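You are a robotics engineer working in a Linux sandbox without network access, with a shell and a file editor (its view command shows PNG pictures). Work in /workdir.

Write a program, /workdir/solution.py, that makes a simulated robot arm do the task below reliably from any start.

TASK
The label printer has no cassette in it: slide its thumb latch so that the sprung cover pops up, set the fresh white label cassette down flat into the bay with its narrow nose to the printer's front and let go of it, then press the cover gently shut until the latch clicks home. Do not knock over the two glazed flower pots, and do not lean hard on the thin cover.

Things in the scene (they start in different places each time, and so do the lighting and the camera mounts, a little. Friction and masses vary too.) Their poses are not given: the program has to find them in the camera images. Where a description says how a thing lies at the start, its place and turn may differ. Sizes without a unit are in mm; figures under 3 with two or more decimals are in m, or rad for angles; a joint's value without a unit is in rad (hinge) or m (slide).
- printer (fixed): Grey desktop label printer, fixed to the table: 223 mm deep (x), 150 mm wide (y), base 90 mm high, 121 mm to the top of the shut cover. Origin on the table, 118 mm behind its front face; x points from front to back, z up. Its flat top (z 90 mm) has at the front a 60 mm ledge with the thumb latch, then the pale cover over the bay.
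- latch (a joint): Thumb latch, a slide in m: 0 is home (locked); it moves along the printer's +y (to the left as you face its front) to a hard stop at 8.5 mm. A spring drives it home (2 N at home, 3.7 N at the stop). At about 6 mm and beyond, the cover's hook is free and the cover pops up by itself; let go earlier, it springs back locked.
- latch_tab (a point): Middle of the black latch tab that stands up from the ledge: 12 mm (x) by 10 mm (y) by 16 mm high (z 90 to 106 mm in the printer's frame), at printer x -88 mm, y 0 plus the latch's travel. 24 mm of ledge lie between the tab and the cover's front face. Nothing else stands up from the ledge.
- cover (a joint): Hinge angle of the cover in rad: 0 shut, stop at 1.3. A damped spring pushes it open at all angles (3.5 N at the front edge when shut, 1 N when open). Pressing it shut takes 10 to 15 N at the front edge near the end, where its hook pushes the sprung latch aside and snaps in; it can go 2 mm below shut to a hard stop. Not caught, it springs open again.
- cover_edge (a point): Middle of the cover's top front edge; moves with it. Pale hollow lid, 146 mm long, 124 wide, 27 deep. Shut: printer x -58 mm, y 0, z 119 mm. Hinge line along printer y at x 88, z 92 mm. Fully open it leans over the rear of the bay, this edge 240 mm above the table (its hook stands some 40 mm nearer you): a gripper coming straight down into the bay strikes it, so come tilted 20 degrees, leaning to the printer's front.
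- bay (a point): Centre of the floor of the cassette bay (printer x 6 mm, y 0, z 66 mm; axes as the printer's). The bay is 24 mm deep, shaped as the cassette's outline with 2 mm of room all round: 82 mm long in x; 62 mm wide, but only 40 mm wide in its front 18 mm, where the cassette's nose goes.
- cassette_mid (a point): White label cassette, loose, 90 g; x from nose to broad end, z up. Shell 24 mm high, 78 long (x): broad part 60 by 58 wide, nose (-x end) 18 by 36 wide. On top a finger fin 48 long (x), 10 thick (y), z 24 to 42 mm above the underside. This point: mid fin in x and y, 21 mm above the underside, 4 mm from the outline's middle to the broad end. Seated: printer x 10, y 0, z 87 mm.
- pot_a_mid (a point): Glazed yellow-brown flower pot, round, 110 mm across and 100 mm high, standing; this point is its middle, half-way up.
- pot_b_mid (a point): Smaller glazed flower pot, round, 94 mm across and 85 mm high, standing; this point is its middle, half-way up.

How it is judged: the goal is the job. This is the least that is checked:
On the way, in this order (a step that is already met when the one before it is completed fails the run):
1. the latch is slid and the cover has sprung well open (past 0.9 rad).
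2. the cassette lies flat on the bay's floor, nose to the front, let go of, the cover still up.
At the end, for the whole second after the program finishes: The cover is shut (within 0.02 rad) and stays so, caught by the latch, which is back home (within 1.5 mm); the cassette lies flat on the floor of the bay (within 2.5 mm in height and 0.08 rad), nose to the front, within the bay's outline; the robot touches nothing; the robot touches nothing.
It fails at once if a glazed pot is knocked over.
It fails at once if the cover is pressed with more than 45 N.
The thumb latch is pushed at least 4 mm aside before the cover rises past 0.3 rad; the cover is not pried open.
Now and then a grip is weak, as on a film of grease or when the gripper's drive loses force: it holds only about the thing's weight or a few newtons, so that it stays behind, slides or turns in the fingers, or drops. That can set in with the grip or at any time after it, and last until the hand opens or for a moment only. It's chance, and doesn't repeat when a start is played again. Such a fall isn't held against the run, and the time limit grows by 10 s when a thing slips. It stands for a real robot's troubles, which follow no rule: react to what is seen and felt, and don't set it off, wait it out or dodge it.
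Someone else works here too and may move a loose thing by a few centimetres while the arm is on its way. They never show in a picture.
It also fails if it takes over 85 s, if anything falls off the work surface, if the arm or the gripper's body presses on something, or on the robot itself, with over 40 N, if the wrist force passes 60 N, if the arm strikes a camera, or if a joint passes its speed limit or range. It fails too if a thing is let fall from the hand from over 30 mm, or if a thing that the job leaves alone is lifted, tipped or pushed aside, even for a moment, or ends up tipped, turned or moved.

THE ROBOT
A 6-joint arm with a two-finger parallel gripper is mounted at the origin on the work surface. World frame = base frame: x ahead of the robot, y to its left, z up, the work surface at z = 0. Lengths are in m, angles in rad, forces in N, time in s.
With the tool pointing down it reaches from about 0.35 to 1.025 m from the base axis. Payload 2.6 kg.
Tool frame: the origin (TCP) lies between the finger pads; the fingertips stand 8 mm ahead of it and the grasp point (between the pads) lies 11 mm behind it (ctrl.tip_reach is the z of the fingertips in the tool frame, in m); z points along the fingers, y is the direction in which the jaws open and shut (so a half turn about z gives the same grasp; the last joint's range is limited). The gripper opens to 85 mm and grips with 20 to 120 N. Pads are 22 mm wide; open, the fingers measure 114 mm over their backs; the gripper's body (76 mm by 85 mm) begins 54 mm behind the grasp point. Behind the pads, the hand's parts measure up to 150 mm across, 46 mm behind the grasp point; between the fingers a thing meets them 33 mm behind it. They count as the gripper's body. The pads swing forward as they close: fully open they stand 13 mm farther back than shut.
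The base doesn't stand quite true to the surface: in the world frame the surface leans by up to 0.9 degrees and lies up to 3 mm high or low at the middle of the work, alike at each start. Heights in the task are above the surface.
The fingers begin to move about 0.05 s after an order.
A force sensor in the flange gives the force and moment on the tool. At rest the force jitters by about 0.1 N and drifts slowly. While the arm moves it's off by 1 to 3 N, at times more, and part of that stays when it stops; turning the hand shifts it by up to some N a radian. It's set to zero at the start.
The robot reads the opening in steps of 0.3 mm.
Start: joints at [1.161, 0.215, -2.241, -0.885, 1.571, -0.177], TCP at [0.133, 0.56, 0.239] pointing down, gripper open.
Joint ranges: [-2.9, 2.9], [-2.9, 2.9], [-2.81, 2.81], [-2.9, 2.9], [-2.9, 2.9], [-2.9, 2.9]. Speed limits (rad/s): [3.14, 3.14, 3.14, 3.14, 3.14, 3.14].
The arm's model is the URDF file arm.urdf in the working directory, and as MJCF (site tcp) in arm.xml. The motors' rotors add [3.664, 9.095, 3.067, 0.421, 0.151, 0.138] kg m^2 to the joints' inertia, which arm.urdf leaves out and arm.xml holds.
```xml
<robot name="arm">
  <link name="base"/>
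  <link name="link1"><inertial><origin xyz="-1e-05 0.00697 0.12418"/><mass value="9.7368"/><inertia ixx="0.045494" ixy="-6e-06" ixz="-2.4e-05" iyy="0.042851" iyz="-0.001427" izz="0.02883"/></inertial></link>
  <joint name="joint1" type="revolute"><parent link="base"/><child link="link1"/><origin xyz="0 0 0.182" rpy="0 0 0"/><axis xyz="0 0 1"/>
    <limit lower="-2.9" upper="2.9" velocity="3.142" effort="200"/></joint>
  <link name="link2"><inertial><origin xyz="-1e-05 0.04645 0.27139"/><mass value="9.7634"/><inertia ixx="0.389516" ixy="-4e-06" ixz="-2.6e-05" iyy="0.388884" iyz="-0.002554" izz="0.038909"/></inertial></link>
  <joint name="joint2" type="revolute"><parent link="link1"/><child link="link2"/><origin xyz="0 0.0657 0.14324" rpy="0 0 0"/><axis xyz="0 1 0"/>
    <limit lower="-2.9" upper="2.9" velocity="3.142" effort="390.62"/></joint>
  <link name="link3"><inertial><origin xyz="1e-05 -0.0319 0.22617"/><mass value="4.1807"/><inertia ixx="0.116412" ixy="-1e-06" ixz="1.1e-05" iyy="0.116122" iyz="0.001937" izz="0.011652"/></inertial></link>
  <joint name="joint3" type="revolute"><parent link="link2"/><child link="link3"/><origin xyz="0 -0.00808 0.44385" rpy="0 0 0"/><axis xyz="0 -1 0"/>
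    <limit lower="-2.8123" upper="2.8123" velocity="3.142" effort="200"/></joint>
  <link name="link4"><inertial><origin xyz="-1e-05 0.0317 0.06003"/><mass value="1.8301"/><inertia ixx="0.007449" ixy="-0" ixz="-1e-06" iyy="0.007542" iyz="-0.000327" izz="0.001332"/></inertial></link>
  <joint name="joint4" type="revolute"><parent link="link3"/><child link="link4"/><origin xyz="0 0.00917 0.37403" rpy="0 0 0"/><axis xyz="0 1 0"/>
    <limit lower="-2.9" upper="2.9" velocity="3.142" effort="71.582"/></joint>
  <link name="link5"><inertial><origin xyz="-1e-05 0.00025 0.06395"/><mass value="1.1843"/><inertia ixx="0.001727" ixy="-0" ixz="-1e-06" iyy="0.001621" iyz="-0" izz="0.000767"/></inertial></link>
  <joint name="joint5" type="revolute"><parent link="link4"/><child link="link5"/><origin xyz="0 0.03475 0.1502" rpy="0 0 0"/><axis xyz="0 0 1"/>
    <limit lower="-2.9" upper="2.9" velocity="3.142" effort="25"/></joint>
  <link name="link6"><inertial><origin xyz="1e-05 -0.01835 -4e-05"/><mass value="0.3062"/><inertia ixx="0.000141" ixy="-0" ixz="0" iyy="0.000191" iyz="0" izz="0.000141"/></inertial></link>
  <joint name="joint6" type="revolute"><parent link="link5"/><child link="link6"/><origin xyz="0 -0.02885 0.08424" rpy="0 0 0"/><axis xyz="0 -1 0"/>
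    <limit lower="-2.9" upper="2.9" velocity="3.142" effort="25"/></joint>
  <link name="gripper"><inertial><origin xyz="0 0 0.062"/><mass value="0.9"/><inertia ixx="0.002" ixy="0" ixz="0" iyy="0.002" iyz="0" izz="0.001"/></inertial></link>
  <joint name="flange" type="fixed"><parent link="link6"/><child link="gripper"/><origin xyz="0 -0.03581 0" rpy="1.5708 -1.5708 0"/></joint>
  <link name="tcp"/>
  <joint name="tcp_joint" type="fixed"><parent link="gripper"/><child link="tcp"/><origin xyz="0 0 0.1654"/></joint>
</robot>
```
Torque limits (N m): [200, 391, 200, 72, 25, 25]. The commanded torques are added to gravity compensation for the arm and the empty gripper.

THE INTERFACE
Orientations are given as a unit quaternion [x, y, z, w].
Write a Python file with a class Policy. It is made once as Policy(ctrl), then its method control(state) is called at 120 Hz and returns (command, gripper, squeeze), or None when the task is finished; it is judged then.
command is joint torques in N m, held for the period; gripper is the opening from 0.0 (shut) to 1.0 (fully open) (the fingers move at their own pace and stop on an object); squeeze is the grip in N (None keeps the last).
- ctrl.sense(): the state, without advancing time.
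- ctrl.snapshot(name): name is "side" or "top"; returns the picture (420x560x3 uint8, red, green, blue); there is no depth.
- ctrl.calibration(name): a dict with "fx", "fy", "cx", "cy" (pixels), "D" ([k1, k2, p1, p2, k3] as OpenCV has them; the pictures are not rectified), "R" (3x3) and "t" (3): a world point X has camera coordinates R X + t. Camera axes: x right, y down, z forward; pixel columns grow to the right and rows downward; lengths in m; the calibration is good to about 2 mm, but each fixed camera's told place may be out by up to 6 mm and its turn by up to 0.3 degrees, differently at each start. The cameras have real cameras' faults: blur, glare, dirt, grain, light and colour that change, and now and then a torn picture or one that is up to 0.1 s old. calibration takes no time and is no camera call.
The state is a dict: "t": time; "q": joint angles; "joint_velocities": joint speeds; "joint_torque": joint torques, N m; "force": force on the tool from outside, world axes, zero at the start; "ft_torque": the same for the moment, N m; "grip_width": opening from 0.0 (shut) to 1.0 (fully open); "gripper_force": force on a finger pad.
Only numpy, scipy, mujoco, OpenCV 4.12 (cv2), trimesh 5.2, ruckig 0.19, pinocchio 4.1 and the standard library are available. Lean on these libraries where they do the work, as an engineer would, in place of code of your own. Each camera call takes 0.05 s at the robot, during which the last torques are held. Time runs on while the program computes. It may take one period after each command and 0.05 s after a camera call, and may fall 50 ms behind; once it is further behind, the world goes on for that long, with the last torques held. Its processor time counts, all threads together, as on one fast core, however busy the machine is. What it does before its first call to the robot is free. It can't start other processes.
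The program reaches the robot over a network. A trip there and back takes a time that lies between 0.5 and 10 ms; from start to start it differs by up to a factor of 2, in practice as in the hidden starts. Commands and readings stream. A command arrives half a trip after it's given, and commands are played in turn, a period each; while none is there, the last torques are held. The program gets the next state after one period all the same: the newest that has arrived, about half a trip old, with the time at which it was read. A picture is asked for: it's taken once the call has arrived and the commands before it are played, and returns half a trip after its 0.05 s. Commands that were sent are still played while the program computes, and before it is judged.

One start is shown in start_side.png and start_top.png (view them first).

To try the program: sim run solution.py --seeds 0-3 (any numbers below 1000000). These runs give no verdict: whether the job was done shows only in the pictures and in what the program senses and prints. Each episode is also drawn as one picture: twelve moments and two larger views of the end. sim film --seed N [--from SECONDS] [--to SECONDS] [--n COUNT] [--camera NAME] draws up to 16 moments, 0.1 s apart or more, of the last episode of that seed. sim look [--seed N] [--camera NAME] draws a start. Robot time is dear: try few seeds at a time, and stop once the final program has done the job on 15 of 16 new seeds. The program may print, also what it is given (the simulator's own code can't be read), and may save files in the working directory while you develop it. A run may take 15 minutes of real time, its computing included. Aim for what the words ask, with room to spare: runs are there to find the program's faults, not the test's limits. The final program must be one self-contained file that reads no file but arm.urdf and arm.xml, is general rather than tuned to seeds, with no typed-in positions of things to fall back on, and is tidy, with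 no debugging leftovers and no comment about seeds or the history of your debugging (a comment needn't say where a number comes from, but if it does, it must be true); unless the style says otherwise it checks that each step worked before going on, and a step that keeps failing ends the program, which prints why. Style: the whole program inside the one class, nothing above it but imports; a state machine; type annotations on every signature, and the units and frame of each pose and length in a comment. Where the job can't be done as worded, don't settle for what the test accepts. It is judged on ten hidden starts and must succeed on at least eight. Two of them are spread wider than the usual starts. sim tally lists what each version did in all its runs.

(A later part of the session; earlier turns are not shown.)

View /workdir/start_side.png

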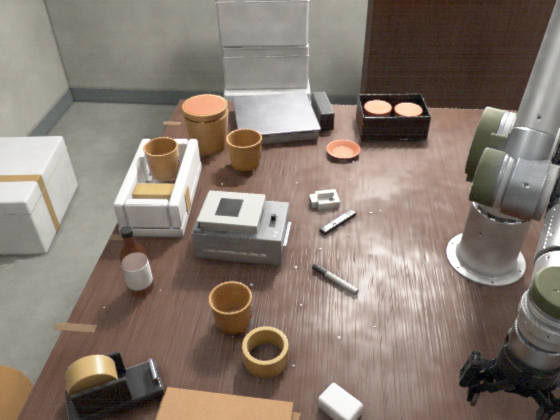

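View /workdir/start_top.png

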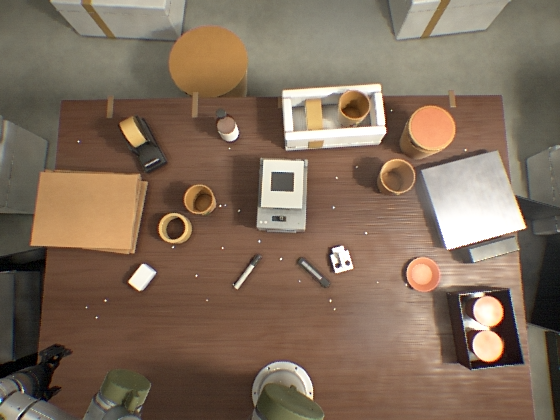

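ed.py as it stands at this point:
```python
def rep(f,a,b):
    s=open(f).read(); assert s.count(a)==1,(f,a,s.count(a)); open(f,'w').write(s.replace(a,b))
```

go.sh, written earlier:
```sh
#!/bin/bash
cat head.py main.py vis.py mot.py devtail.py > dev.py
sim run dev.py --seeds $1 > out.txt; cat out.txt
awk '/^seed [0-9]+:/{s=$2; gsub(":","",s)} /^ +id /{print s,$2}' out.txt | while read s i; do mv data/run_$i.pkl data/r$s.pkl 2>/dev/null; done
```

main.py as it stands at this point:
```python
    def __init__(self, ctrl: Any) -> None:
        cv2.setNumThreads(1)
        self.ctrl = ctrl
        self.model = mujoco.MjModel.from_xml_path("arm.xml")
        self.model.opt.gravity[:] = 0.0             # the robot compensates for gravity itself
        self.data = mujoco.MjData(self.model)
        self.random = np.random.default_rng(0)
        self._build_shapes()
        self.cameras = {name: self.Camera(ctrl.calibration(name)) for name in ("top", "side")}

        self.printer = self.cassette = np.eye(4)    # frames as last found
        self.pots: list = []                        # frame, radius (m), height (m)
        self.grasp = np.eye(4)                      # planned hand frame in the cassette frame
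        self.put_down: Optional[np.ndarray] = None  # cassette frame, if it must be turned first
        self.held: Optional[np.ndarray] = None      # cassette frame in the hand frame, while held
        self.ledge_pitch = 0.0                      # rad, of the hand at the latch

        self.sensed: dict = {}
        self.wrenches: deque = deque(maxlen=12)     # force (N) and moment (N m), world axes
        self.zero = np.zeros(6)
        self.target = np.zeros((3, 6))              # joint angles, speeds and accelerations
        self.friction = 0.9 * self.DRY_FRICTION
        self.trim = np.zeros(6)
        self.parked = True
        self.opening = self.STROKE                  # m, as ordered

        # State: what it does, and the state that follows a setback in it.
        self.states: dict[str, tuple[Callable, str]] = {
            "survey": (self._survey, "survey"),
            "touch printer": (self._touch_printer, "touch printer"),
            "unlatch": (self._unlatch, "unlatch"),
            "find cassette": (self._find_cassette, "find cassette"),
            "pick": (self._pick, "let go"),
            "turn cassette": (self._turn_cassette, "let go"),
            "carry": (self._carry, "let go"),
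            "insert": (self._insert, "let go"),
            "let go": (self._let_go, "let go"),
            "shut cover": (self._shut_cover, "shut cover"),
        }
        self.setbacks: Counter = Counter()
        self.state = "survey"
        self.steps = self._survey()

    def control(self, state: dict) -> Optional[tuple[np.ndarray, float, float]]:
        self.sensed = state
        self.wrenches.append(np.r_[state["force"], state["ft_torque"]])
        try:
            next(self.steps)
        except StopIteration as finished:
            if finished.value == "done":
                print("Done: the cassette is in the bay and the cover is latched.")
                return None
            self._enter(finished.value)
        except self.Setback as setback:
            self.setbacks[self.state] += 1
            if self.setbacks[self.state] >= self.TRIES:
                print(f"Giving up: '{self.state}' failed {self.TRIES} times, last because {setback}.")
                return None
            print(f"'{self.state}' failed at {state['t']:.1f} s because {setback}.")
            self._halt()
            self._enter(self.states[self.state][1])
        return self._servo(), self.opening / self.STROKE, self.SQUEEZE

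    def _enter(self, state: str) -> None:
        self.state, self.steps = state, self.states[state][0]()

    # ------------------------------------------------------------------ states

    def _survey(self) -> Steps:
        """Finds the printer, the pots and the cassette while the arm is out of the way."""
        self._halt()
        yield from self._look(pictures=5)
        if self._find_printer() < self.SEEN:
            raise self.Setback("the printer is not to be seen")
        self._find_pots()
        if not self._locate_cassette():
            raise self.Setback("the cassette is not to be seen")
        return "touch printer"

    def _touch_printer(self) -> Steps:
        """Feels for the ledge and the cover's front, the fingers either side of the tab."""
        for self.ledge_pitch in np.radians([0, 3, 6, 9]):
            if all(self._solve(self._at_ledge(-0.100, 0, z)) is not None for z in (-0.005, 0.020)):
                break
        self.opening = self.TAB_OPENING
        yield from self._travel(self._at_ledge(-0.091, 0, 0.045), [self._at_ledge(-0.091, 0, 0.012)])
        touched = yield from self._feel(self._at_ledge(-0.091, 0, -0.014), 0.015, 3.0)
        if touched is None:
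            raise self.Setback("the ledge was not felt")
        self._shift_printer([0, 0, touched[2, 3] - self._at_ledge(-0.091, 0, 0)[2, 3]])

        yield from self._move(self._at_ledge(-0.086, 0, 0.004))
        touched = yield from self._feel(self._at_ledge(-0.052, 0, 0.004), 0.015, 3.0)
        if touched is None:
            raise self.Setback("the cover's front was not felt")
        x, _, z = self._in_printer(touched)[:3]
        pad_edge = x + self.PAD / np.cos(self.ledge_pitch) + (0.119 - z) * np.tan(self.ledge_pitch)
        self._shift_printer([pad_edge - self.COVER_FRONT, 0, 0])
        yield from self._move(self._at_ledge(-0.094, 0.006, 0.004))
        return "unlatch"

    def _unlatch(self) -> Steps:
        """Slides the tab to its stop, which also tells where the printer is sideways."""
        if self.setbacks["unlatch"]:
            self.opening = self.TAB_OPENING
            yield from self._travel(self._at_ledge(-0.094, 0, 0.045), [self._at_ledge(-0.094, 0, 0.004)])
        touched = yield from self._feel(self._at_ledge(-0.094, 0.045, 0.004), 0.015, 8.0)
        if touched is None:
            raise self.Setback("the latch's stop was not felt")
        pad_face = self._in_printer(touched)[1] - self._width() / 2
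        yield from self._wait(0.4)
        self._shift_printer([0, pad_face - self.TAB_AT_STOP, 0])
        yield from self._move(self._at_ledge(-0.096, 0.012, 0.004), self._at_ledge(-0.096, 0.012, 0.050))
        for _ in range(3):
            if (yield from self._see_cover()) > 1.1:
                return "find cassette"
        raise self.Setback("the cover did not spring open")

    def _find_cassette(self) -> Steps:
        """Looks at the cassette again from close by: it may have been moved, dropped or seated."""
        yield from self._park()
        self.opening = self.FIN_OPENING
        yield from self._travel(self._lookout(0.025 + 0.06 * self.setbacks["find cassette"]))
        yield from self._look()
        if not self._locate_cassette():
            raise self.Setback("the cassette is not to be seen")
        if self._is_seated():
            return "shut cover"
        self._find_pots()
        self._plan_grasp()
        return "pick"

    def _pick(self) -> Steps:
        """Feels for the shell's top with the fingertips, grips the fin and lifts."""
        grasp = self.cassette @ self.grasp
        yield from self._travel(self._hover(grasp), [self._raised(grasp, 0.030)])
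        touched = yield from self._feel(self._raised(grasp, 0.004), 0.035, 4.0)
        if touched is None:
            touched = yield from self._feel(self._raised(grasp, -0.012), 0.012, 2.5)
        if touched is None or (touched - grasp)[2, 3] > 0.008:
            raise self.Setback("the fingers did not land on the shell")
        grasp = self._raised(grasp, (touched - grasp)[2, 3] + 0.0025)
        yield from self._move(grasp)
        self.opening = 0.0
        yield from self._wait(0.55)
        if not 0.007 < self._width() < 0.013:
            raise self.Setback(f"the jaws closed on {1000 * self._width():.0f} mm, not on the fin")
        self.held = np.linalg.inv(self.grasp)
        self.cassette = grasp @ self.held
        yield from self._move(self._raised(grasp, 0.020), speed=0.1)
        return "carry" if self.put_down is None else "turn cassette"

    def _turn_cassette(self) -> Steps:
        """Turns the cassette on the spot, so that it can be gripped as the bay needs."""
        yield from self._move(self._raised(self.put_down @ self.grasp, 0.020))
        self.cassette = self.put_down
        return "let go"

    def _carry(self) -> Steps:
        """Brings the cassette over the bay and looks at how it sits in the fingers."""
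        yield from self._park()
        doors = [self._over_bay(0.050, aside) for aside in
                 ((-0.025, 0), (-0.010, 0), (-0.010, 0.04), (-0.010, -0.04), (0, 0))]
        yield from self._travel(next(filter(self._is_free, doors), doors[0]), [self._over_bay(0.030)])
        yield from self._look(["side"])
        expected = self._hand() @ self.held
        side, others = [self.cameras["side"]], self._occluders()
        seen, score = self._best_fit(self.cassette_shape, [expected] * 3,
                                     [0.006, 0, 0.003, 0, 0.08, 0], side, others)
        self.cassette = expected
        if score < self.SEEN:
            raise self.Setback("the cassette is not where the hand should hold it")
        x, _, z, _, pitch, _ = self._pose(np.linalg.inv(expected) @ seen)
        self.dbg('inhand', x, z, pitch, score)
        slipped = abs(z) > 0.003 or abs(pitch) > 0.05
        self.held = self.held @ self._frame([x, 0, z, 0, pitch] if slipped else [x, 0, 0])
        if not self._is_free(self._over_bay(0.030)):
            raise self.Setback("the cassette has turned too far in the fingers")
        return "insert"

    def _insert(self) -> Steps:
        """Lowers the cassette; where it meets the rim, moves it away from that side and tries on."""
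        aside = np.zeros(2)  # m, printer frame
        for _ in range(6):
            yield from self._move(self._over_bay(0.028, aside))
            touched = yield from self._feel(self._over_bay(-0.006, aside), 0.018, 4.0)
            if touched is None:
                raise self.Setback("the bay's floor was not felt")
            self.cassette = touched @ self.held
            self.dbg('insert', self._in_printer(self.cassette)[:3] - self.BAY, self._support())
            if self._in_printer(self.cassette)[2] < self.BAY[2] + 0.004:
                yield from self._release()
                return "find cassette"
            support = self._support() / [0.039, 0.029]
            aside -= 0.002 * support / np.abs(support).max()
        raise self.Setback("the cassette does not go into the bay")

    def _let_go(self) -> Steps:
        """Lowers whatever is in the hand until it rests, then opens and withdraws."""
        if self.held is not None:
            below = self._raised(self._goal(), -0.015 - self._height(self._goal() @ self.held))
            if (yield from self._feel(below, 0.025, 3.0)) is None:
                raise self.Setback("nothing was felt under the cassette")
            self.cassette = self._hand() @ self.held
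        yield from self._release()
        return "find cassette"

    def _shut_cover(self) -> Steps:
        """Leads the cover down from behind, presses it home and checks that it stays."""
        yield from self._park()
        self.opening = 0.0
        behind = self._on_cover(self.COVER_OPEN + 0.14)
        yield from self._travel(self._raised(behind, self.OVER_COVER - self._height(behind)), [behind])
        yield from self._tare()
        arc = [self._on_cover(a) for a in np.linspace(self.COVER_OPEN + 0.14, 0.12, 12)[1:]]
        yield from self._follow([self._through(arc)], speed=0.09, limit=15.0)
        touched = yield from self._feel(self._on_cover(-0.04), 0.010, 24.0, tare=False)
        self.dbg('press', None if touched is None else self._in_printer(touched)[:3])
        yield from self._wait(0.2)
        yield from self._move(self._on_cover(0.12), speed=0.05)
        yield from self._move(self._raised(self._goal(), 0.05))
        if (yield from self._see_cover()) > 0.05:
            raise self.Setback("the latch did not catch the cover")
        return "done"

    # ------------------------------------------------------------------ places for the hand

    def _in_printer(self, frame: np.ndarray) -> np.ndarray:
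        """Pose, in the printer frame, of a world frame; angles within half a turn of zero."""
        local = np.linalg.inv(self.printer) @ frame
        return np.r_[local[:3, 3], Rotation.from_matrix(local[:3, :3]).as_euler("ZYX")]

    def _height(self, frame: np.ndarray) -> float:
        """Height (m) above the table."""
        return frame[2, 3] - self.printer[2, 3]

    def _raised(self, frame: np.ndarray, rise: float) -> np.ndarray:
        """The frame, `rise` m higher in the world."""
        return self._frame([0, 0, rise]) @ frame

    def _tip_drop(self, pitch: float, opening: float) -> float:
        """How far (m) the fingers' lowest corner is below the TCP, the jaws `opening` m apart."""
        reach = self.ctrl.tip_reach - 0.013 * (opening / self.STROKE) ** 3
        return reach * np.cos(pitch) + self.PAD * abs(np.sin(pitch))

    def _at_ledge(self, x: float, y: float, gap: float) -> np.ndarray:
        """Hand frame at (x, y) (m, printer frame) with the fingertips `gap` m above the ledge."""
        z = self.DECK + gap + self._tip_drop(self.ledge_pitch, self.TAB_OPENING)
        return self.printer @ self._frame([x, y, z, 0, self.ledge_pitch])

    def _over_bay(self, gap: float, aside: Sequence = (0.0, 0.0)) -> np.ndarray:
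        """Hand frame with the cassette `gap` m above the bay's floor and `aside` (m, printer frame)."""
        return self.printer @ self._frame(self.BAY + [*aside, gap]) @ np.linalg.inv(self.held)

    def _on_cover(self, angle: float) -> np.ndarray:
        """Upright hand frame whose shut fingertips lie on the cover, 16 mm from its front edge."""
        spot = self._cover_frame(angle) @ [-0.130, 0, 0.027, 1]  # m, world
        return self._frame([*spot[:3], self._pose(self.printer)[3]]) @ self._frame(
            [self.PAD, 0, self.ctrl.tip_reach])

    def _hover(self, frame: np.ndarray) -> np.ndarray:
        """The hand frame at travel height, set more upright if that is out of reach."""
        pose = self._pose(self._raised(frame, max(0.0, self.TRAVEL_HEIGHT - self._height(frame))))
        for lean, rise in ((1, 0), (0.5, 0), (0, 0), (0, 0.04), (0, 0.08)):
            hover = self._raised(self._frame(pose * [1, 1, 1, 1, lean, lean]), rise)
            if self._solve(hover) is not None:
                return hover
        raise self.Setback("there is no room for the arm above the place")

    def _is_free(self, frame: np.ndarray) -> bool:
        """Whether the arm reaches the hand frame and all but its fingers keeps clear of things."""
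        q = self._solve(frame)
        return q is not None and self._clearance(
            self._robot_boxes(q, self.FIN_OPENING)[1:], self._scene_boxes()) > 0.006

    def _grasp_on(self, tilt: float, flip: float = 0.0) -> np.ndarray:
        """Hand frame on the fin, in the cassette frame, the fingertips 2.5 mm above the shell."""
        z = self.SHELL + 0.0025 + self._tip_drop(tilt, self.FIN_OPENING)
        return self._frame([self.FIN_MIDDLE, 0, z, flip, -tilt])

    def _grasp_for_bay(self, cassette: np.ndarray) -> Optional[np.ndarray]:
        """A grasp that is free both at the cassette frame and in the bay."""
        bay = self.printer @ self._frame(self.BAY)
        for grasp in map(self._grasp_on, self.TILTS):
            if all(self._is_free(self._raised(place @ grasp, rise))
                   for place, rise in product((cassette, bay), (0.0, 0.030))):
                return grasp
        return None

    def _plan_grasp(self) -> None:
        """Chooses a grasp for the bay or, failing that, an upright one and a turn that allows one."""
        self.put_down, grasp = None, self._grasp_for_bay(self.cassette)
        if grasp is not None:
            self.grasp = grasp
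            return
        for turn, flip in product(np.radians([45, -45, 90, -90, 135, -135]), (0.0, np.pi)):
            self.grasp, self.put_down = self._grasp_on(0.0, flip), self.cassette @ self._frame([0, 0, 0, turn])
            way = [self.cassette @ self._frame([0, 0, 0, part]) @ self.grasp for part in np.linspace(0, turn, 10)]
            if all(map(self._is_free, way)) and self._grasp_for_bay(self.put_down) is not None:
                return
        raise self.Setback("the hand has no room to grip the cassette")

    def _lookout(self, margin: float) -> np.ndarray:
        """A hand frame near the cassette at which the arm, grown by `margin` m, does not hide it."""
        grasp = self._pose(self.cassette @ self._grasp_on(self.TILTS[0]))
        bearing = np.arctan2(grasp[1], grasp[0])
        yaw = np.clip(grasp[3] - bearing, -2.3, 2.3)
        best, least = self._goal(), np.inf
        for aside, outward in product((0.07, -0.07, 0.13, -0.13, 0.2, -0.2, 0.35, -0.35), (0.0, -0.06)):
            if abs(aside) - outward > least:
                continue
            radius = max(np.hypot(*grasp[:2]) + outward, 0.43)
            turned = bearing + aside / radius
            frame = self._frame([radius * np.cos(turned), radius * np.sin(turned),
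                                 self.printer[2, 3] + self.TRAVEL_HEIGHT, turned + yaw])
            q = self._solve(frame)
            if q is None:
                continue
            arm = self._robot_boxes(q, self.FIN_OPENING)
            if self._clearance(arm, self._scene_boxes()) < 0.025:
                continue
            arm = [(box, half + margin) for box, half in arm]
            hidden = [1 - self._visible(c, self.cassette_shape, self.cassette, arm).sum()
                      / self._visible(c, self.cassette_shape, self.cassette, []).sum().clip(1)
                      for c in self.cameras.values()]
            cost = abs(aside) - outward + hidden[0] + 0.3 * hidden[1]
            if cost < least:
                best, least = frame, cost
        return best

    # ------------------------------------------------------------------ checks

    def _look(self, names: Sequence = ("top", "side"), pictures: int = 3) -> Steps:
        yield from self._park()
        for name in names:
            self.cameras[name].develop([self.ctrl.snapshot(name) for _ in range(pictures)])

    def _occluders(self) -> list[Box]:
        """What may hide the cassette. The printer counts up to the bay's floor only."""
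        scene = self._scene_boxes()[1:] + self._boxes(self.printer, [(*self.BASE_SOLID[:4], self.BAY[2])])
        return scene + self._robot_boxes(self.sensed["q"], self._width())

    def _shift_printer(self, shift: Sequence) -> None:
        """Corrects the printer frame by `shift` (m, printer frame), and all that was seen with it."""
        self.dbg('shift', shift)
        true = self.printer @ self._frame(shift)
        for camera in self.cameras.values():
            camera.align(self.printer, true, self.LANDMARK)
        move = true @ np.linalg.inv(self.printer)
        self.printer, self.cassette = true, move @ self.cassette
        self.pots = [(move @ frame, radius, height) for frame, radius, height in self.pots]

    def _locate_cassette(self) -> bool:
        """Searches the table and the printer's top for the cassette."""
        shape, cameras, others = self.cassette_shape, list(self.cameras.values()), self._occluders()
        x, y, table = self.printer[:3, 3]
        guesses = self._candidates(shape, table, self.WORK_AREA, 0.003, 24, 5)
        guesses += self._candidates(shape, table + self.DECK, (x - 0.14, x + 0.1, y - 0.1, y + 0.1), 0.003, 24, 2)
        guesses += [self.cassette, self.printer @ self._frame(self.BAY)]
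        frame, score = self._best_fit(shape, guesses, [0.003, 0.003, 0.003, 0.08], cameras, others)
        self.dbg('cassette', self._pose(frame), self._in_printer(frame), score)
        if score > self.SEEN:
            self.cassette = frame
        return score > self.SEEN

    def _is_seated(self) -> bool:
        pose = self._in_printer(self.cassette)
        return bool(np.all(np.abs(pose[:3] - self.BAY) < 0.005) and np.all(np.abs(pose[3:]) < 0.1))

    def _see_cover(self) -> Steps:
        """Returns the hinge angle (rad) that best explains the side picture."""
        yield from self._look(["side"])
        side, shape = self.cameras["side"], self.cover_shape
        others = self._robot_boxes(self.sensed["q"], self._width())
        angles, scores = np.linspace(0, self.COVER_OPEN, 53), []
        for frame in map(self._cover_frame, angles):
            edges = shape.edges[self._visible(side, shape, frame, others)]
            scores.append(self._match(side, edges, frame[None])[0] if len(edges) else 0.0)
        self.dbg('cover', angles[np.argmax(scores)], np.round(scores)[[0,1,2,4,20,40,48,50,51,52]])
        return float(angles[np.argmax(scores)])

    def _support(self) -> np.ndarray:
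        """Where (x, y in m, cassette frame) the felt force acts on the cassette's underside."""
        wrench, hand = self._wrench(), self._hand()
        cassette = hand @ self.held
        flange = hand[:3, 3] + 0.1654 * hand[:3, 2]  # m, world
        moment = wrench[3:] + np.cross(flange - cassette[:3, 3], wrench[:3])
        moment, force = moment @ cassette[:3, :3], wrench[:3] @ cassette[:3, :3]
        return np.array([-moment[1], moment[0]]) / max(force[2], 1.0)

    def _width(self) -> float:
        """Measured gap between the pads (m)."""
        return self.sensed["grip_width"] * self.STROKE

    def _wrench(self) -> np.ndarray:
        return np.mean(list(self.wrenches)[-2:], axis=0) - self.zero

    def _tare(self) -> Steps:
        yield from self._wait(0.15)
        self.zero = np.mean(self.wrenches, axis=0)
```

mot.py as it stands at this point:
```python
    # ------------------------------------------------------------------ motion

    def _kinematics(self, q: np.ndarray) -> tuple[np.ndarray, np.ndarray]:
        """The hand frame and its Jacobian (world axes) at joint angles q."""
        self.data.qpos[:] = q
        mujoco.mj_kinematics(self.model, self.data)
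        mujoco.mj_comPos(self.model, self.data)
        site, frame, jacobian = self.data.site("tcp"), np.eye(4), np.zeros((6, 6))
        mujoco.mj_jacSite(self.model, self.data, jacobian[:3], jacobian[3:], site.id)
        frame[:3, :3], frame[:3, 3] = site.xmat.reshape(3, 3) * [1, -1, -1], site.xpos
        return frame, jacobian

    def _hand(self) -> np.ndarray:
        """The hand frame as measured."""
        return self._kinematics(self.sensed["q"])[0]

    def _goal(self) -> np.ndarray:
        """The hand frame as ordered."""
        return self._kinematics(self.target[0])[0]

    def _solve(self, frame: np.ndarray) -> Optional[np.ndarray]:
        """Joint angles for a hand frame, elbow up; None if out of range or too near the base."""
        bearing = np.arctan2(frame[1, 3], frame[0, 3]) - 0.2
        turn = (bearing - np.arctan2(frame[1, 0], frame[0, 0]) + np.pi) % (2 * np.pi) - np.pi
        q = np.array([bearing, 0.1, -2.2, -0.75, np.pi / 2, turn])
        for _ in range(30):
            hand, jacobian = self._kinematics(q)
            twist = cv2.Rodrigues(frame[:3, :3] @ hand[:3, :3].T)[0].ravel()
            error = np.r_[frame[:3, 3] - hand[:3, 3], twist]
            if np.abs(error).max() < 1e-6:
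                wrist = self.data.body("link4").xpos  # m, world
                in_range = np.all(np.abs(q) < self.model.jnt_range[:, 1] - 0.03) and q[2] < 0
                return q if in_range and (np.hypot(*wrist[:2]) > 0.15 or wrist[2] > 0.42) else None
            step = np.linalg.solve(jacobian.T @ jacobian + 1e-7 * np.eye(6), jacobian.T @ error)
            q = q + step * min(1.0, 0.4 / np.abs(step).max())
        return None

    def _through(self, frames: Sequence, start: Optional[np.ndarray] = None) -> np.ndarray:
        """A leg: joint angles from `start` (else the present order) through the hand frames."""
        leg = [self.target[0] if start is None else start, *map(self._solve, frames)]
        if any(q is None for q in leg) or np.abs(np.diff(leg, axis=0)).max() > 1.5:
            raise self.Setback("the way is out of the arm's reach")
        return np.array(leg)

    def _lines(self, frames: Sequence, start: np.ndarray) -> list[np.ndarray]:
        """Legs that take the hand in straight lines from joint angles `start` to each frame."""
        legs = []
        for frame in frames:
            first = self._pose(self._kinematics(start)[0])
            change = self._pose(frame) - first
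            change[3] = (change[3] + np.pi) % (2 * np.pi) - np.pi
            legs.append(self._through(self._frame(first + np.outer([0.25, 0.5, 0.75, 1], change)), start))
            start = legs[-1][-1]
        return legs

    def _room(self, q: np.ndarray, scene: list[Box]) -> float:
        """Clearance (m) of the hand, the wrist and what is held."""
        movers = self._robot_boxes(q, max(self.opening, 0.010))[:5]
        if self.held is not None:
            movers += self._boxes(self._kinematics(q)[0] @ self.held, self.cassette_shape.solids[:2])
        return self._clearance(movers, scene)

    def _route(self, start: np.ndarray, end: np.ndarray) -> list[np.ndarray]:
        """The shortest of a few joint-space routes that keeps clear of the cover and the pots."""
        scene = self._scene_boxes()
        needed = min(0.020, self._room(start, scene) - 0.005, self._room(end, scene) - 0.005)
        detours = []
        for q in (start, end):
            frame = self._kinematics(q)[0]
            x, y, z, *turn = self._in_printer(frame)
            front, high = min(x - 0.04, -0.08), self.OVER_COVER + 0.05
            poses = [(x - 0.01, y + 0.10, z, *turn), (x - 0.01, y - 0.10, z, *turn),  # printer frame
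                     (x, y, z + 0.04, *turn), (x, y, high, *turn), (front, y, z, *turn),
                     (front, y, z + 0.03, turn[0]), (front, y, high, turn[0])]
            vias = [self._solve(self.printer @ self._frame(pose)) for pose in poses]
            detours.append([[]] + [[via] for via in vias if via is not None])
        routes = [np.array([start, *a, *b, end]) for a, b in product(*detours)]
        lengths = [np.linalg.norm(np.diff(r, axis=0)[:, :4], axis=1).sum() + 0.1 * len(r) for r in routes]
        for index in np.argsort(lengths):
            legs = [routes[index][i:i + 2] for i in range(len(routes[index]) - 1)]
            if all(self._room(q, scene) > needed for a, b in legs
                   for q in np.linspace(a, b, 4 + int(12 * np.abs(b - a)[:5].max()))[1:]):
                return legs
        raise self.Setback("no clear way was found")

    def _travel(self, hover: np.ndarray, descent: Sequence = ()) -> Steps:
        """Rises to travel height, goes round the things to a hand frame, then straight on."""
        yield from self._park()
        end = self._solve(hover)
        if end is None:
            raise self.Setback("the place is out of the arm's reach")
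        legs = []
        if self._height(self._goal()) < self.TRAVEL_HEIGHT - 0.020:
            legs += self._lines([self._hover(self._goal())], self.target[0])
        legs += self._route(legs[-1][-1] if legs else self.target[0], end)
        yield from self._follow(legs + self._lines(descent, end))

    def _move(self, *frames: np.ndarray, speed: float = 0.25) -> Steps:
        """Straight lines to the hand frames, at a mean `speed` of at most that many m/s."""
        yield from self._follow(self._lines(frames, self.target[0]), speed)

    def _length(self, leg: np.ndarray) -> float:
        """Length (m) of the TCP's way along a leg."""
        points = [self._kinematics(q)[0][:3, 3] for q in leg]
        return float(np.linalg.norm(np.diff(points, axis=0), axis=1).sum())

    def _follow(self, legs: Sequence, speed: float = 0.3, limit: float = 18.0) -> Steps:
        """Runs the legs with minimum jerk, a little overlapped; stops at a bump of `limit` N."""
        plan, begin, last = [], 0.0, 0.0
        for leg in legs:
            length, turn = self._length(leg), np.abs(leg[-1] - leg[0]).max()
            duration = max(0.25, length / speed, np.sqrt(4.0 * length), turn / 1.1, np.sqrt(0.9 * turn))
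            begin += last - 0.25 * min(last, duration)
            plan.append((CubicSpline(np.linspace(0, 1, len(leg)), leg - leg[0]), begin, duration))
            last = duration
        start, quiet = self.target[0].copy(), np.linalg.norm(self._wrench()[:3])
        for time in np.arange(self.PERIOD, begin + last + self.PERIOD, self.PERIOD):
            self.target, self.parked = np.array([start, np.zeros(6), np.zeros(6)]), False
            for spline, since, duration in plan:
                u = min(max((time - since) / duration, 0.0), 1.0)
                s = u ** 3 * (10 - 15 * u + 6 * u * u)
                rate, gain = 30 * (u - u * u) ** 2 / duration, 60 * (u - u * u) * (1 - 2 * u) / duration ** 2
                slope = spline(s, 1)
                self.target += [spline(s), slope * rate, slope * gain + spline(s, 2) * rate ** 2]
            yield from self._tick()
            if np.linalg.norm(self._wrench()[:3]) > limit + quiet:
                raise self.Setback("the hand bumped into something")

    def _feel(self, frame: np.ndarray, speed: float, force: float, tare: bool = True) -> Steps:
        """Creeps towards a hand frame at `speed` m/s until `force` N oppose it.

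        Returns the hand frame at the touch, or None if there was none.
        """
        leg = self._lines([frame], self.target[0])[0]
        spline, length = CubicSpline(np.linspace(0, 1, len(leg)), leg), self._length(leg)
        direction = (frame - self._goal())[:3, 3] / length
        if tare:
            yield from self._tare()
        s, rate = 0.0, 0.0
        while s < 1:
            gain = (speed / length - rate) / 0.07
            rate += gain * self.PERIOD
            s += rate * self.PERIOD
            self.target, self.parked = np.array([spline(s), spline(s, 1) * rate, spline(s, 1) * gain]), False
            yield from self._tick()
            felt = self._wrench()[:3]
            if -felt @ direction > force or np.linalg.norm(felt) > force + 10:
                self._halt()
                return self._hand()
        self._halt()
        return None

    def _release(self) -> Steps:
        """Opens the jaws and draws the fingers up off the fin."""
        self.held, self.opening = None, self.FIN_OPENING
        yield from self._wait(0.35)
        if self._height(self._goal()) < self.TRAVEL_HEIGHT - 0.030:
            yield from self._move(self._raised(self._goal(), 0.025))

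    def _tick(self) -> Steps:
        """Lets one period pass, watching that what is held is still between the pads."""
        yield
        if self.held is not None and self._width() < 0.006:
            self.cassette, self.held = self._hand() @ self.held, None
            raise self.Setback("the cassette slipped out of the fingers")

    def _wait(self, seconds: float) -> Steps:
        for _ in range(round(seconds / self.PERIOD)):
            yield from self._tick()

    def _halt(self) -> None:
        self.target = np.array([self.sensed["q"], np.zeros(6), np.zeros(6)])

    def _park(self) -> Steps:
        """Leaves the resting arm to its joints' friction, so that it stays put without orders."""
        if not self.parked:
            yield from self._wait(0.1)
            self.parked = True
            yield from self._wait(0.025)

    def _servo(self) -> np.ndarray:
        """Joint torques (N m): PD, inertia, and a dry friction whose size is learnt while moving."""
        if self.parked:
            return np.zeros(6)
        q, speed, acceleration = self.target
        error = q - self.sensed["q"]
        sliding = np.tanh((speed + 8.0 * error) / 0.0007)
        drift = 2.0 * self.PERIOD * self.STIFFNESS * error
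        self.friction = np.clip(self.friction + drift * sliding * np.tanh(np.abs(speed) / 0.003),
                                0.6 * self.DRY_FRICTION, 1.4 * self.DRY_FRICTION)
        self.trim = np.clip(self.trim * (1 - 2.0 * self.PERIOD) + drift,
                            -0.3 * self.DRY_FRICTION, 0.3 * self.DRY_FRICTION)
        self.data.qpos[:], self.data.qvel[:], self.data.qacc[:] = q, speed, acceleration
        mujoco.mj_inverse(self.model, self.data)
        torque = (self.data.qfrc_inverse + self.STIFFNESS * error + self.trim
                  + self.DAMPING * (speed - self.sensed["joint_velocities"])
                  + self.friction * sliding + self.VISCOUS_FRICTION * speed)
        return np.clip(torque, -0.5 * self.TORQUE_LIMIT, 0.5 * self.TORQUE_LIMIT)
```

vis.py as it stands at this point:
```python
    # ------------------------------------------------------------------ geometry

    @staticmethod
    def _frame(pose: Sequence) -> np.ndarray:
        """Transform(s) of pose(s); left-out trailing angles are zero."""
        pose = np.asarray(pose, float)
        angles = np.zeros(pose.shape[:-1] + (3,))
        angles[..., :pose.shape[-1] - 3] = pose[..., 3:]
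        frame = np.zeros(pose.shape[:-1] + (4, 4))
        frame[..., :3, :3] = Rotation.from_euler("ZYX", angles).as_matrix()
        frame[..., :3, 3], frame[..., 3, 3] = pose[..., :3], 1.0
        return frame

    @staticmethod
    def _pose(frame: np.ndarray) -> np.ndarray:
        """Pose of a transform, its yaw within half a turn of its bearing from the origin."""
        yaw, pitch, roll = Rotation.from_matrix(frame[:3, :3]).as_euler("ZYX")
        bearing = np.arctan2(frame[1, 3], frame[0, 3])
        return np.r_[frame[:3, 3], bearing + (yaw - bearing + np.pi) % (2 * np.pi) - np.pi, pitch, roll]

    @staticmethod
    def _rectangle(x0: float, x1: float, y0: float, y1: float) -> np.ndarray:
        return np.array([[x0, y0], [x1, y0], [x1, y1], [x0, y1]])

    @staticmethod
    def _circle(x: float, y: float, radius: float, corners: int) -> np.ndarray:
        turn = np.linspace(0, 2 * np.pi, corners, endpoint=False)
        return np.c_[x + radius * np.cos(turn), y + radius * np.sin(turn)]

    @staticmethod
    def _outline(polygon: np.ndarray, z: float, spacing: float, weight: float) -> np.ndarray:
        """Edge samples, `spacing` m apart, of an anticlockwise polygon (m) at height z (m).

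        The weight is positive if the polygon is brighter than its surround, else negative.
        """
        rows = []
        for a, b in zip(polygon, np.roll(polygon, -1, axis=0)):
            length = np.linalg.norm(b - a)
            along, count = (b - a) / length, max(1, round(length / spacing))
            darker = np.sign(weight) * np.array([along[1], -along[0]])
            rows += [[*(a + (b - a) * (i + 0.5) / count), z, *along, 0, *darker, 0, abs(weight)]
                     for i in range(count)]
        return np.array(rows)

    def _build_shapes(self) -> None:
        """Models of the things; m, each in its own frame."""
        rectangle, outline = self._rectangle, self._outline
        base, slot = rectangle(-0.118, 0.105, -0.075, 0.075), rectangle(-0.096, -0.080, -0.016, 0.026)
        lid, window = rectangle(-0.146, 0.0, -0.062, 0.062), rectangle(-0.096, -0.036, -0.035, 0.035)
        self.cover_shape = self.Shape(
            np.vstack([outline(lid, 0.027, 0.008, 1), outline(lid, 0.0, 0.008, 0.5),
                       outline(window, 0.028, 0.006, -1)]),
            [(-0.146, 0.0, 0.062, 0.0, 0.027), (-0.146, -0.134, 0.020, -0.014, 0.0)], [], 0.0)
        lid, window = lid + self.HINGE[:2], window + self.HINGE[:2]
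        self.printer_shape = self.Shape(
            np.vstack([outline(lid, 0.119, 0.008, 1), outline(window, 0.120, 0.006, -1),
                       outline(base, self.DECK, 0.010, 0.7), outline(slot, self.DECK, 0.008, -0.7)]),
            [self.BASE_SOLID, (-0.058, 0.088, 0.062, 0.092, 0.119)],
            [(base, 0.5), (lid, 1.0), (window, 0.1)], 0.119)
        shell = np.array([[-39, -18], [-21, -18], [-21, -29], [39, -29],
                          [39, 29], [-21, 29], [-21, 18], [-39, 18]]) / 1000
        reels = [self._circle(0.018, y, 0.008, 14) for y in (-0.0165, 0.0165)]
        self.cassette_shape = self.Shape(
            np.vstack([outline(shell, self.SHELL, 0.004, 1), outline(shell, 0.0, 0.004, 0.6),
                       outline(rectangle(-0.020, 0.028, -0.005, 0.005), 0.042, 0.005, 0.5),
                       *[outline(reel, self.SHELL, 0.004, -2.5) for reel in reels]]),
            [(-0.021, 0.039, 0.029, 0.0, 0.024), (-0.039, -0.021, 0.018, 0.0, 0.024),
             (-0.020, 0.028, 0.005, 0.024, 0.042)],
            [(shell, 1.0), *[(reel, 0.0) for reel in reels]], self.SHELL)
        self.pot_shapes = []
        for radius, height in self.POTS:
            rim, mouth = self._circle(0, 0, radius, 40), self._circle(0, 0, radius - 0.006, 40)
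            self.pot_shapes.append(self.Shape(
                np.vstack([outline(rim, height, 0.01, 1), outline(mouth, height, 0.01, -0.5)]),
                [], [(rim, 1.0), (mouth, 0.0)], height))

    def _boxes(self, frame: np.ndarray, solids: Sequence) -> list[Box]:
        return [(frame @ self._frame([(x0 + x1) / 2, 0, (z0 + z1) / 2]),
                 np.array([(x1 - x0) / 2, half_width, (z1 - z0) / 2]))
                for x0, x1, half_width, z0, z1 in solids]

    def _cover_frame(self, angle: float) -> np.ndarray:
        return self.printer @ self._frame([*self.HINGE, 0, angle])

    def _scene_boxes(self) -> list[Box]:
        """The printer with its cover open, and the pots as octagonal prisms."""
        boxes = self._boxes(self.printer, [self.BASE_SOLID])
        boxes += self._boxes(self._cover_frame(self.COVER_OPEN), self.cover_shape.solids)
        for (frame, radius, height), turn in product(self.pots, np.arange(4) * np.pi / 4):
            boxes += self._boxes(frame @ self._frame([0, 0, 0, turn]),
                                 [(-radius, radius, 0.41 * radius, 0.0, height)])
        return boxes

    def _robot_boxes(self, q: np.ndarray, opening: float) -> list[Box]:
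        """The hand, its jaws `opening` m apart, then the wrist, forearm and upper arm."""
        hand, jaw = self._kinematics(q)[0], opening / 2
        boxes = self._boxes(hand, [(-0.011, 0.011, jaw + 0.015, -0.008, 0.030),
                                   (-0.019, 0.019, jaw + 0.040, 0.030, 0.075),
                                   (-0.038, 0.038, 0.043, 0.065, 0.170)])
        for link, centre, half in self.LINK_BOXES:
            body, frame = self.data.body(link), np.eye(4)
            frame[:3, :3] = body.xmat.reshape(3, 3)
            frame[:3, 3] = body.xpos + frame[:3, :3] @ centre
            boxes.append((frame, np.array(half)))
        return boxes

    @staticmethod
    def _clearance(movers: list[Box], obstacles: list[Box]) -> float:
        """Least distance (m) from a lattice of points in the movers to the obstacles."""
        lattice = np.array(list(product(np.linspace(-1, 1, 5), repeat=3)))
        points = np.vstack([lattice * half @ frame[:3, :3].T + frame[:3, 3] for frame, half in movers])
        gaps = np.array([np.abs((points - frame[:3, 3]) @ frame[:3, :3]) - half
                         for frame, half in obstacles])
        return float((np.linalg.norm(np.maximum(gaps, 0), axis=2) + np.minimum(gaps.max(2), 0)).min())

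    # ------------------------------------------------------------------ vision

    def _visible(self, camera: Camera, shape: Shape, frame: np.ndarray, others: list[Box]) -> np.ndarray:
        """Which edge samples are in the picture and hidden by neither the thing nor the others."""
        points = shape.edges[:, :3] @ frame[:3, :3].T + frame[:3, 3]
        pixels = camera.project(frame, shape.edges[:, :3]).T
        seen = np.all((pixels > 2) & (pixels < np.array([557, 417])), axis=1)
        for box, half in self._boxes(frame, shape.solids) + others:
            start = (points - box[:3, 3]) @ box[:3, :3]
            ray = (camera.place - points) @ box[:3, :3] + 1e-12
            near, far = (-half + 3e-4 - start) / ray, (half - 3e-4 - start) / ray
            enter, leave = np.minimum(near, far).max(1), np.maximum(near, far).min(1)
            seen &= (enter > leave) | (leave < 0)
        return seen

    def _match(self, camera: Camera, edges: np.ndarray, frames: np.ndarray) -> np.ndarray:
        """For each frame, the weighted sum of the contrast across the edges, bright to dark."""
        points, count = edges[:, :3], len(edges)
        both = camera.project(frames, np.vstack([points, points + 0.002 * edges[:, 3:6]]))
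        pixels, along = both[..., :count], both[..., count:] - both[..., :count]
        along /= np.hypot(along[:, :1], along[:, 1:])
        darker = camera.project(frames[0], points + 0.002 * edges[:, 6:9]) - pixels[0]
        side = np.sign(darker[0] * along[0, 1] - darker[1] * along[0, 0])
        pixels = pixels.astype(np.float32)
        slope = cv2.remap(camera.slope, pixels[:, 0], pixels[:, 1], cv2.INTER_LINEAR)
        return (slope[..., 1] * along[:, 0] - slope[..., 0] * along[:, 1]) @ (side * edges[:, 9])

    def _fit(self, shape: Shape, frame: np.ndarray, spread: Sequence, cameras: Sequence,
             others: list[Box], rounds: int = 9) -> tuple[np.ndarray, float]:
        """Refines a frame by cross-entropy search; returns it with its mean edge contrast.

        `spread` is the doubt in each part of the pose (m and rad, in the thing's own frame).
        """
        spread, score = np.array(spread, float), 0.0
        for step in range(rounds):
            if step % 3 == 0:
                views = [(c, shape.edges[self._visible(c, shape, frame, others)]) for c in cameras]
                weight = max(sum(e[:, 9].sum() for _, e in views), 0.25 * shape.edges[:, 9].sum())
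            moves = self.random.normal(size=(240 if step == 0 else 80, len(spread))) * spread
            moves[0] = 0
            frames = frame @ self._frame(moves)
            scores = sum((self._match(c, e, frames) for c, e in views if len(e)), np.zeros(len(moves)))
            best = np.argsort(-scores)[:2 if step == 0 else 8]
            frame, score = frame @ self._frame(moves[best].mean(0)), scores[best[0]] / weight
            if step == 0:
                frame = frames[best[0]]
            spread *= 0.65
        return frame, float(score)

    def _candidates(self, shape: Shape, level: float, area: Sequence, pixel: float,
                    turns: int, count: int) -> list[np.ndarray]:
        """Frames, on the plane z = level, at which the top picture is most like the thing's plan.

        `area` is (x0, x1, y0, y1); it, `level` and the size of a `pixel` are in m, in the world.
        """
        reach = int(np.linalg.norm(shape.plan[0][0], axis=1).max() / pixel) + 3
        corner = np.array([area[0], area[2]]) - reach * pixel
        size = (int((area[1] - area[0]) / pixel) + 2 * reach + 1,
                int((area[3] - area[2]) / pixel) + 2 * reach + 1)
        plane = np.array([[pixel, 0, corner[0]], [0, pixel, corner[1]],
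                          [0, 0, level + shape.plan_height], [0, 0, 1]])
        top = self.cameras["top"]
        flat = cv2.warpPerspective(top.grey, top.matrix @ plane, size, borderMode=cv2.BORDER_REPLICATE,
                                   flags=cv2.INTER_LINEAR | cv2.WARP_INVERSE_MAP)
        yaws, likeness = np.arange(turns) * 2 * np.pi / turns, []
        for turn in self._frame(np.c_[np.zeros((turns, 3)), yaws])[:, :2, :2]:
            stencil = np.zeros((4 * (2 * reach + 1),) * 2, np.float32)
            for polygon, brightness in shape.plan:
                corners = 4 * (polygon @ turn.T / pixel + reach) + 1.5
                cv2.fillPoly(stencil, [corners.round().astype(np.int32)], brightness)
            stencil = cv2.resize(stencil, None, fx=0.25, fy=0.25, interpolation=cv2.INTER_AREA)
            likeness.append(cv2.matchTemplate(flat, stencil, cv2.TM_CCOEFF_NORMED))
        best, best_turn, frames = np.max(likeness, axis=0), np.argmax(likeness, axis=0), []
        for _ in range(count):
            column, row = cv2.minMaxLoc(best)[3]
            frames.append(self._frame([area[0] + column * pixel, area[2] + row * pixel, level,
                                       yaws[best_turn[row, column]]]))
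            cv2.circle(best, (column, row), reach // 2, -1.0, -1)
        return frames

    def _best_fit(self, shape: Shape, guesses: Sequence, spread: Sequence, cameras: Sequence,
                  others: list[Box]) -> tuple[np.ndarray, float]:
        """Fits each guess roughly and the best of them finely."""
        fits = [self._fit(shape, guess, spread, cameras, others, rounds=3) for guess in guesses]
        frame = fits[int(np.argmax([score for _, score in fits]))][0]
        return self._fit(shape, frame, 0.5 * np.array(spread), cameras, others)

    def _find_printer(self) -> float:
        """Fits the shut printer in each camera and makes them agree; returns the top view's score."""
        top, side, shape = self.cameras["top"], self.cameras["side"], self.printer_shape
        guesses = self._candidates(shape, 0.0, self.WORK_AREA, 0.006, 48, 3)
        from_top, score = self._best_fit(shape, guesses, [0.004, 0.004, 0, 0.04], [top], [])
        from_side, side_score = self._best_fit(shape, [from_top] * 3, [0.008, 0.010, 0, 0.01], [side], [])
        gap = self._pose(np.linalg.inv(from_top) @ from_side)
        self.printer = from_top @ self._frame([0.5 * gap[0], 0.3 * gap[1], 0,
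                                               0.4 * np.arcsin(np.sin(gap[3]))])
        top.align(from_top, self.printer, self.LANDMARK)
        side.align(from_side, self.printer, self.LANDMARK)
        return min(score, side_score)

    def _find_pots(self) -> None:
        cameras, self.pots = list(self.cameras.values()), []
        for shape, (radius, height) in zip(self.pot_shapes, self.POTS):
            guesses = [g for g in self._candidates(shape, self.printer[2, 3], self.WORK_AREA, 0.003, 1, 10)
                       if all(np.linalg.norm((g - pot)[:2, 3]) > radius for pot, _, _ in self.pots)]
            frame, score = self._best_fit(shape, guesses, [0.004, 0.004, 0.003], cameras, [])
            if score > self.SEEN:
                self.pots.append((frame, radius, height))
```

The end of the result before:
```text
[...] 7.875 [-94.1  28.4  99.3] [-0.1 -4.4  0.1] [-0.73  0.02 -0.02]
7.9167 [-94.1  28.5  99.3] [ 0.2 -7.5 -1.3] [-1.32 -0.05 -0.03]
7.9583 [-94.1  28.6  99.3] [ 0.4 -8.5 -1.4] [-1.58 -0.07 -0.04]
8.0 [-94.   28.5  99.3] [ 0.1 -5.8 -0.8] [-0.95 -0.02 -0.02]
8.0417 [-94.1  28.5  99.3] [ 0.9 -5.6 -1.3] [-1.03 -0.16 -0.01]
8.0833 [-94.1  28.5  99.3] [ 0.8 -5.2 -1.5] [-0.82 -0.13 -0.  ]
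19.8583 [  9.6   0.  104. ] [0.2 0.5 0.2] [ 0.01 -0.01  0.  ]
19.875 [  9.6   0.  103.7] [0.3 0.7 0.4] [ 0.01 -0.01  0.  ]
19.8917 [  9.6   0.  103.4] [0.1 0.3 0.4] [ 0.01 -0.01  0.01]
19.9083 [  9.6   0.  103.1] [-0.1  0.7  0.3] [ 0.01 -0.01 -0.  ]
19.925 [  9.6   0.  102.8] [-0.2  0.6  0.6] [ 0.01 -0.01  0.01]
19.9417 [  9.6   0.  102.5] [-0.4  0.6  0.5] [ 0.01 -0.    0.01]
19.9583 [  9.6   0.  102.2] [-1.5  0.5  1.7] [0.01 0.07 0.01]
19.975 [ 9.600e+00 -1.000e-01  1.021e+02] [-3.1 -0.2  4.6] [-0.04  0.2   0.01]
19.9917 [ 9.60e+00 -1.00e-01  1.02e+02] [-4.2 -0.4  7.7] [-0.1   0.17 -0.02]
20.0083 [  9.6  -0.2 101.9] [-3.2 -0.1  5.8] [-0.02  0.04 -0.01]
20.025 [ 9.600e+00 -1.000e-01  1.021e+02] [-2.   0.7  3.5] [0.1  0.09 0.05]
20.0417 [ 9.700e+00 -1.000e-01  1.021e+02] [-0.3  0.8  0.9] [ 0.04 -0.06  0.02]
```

```bash
cd /workdir; python - <<'E'
from ed import rep
rep('main.py','''        touched = yield from self._feel(self._on_cover(-0.04), 0.010, 24.0, tare=False)
        self.dbg('press', None if touched is None else self._in_printer(touched)[:3])
        yield from self._wait(0.2)
''','''        if (yield from self._feel(self._on_cover(0.03), 0.010, 24.0, tare=False)) is not None:
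            raise self.Setback("something keeps the cover from shutting")
        touched = yield from self._feel(self._on_cover(-0.035), 0.006, 11.0 + 3.0 * self.setbacks["shut cover"], tare=False)
        self.dbg('press', None if touched is None else self._in_printer(touched)[:3])
        yield from self._wait(0.3)
''')
rep('main.py','if not 0.007 < self._width()','if not 0.005 < self._width()')
rep('mot.py','self._width() < 0.006','self._width() < 0.004')
rep('main.py','self._at_ledge(-0.091, 0, -0.014), 0.015, 3.0)','self._at_ledge(-0.091, 0, -0.014), 0.010, 2.5)')
rep('main.py','self._raised(grasp, -0.012), 0.012, 2.5)','self._raised(grasp, -0.016), 0.012, 2.5)')
rep('vis.py','''spacing: float, weight: float) -> np.ndarray:''','''spacing: float, weight: float,
                 cap: float = 0.0) -> np.ndarray:''')
rep('vis.py','''else negative.
''','''else negative. With a
        `cap` of 1 or -1 it is a solid's top or bottom, whose edges count only as its silhouette.
''')
rep('vis.py','*darker, 0, abs(weight)]','*darker, cap, abs(weight)]')
rep('vis.py','outline(lid, 0.027, 0.008, 1), outline(lid, 0.0, 0.008, 0.5)','outline(lid, 0.027, 0.008, 1, cap=1), outline(lid, 0.0, 0.008, 1, cap=-1)')
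rep('vis.py','''        for box, half in self._boxes(frame, shape.solids) + others:
''','''        facing = (camera.place - points) @ frame[:3, :3] * shape.edges[:, 6:9]
        seen &= facing[:, :2].sum(1) * facing[:, 2] <= 0
        for box, half in self._boxes(frame, shape.solids) + others:
''')
rep('main.py','''        """Returns the hinge angle (rad) that best explains the side picture."""
        yield from self._look(["side"])
        side, shape = self.cameras["side"], self.cover_shape
        others = self._robot_boxes(self.sensed["q"], self._width())
        angles, scores = np.linspace(0, self.COVER_OPEN, 53), []
        for frame in map(self._cover_frame, angles):
            edges = shape.edges[self._visible(side, shape, frame, others)]
            scores.append(self._match(side, edges, frame[None])[0] if len(edges) else 0.0)
''','''        """Returns the hinge angle (rad) that best explains the pictures."""
        yield from self._look()
        shape, others = self.cover_shape, self._robot_boxes(self.sensed["q"], self._width())
        angles, scores = np.linspace(0, self.COVER_OPEN, 53), np.zeros(53)
        for (index, frame), camera in product(enumerate(map(self._cover_frame, angles)),
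                                              self.cameras.values()):
            edges = shape.edges[self._visible(camera, shape, frame, others)]
            scores[index] += self._match(camera, edges, frame[None])[0] if len(edges) else 0.0
''')
rep('main.py','''        self.dbg('cover', angles[np.argmax(scores)], np.round(scores)[[0,1,2,4,20,40,48,50,51,52]])''','''        self.dbg('cover', angles[np.argmax(scores)], np.round([scores[0],scores[4:46].max(),scores[46:].max()]))''')
E
./go.sh 4,5,11,12
```

```text
seed 4: ran (35.15 s, 1.05 s of it while the program computed)
  peaks (forces smoothed over 0.04 s; joint_speed as a share of its limit): {'wrist_N': 15.76, 'joint_speed': 0.64}
  printed:
    0.0 cassette [0.5092, -0.3758, -0.0051, -2.2102, 0.0, 0.0] [0.1255, -0.4288, -0.0051, -1.9115, 0.0, 0.0] 1.4986
    0.0 -> touch printer
    4.2 shift [0.0, 0.0, 0.0013]
    5.9 shift [0.0019, 0.0, 0.0]
    6.3 -> unlatch
    8.4 shift [0.0, -0.0005, 0.0]
    9.2 cover 1.3 [19.0, 58.0, 108.0]
    9.2 -> find cassette
    11.7 cassette [0.511, -0.3763, -0.0028, -2.2118, 0.0, 0.0] [0.1255, -0.4282, -0.0041, -1.9132, 0.0, 0.0] 1.5091
    11.7 -> pick
    16.3 -> carry
    20.5 inhand 0.0005 0.001 -0.0044 1.1488
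    20.5 -> insert
    22.8 insert [0.0002, -0.0001, -0.0013] [-0.0185, 0.0115]
    23.5 -> find cassette
    25.5 cassette [0.5227, 0.0678, 0.0674, -0.3076, -0.0009, 0.0] [0.0061, -0.0003, 0.0661, -0.0089, -0.0009, 0.0] 1.4679
    25.5 -> shut cover
    32.2 press [-0.0315, 0.0001, 0.124]
    33.4 cover 0.0 [254.0, 147.0, 40.0]
    Done: the cassette is in the bay and the cover is latched.
    id 68966
seed 5: ran (34.75 s, 0.79 s of it while the program computed)
  peaks (forces smoothed over 0.04 s; joint_speed as a share of its limit): {'wrist_N': 15.55, 'joint_speed': 0.65}
  printed:
    0.0 cassette [0.4926, 0.293, 0.0051, -2.119, 0.0, 0.0] [-0.0851, 0.2479, 0.0051, -1.9658, 0.0, 0.0] 1.5323
    0.0 -> touch printer
    4.5 shift [0.0, 0.0, 0.0006]
    6.0 shift [-0.0001, 0.0, 0.0]
    6.4 -> unlatch
    8.5 shift [0.0, -0.0011, 0.0]
    9.3 cover 1.3 [-11.0, 83.0, 188.0]
    9.3 -> find cassette
    11.6 cassette [0.4924, 0.2919, 0.0052, -2.1171, 0.0, 0.0] [-0.0849, 0.2478, 0.0046, -1.9639, 0.0, 0.0] 1.5624
    11.6 -> pick
    16.3 -> carry
    20.5 inhand -0.0009 0.002 -0.0088 0.9634
    20.5 -> insert
    22.7 insert [0.0002, -0.0001, -0.0013] [-0.0093, 0.0095]
    23.4 -> find cassette
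    25.0 cassette [0.5449, 0.0329, 0.0669, -0.1726, -0.0011, -0.0006] [0.0064, -0.0001, 0.0663, -0.0194, -0.0011, -0.0006] 1.2429
    25.0 -> shut cover
    31.7 press [-0.0315, -0.0, 0.1241]
    33.0 cover 0.025 [187.0, 171.0, 62.0]
    Done: the cassette is in the bay and the cover is latched.
    id 57501
seed 11: ran (33.45 s, 0.68 s of it while the program computed)
  peaks (forces smoothed over 0.04 s; joint_speed as a share of its limit): {'wrist_N': 17.21, 'joint_speed': 0.65}
  printed:
    0.0 cassette [0.5907, 0.3716, 0.0047, -1.3911, 0.0, 0.0] [-0.0879, 0.318, 0.0047, -1.0645, 0.0, 0.0] 1.6695
    0.0 -> touch printer
    4.4 shift [0.0, 0.0, 0.0006]
    6.0 shift [-0.0008, 0.0, 0.0]
    6.3 -> unlatch
    8.7 shift [0.0, 0.0027, 0.0]
    9.4 cover 1.3 [7.0, 59.0, 121.0]
    9.4 -> find cassette
    11.2 cassette [0.5906, 0.3741, 0.0065, -1.3911, 0.0, 0.0] [-0.0881, 0.3177, 0.0059, -1.0646, 0.0, 0.0] 1.6625
    11.2 -> pick
    16.0 -> carry
    19.2 inhand 0.002 0.0006 -0.0334 1.0347
    19.2 -> insert
    21.5 insert [0.0001, -0.0, -0.0016] [0.0237, 0.0177]
    22.2 -> find cassette
    23.8 cassette [0.5777, 0.0445, 0.0665, -0.3237, -0.0006, 0.0001] [0.0054, 0.0014, 0.0659, 0.0029, -0.0006, 0.0001] 1.4205
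    23.8 -> shut cover
    30.5 press [-0.0314, -0.0, 0.1241]
    31.7 cover 0.0 [203.0, 116.0, 42.0]
    Done: the cassette is in the bay and the cover is latched.
    id 13868
seed 12: ran (35.14 s, 1.1 s of it while the program computed)
  peaks (forces smoothed over 0.04 s; joint_speed as a share of its limit): {'wrist_N': 13.96, 'joint_speed': 0.65}
  printed:
    0.0 cassette [0.6433, -0.2243, -0.0059, 0.3689, 0.0, 0.0] [0.2311, -0.3151, -0.0059, 0.5944, 0.0, 0.0] 1.5068
    0.0 -> touch printer
    3.9 shift [0.0, 0.0, 0.0023]
    5.4 shift [-0.0023, 0.0, 0.0]
    5.7 -> unlatch
    7.8 shift [0.0, -0.0019, 0.0]
    8.6 cover 1.3 [15.0, 41.0, 177.0]
    8.6 -> find cassette
    11.4 cassette [0.6396, -0.2246, -0.0022, 0.3682, 0.0, 0.0] [0.23, -0.3144, -0.0044, 0.5936, 0.0, 0.0] 1.486
    11.4 -> pick
    16.1 -> carry
    'carry' failed at 20.3 s because the cassette is not where the hand should hold it.
    20.3 -> let go
    22.6 -> find cassette
    25.6 cassette [0.4922, 0.1327, 0.0682, -0.232, -0.0005, -0.0] [0.0064, 0.0009, 0.0659, -0.0066, -0.0005, -0.0] 1.1979
    25.6 -> shut cover
    32.1 press [-0.0315, 0.0, 0.1241]
    33.4 cover 0.0 [242.0, 144.0, 36.0]
    Done: the cassette is in the bay and the cover is latched.
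    id 37645
seed 4 drawn, picture: /workdir/pics/film_26_4.png
seed 5 drawn, picture: /workdir/pics/film_26_5.png
seed 11 drawn, picture: /workdir/pics/film_26_11.png
seed 12 drawn, picture: /workdir/pics/film_26_12.png
4 run
```

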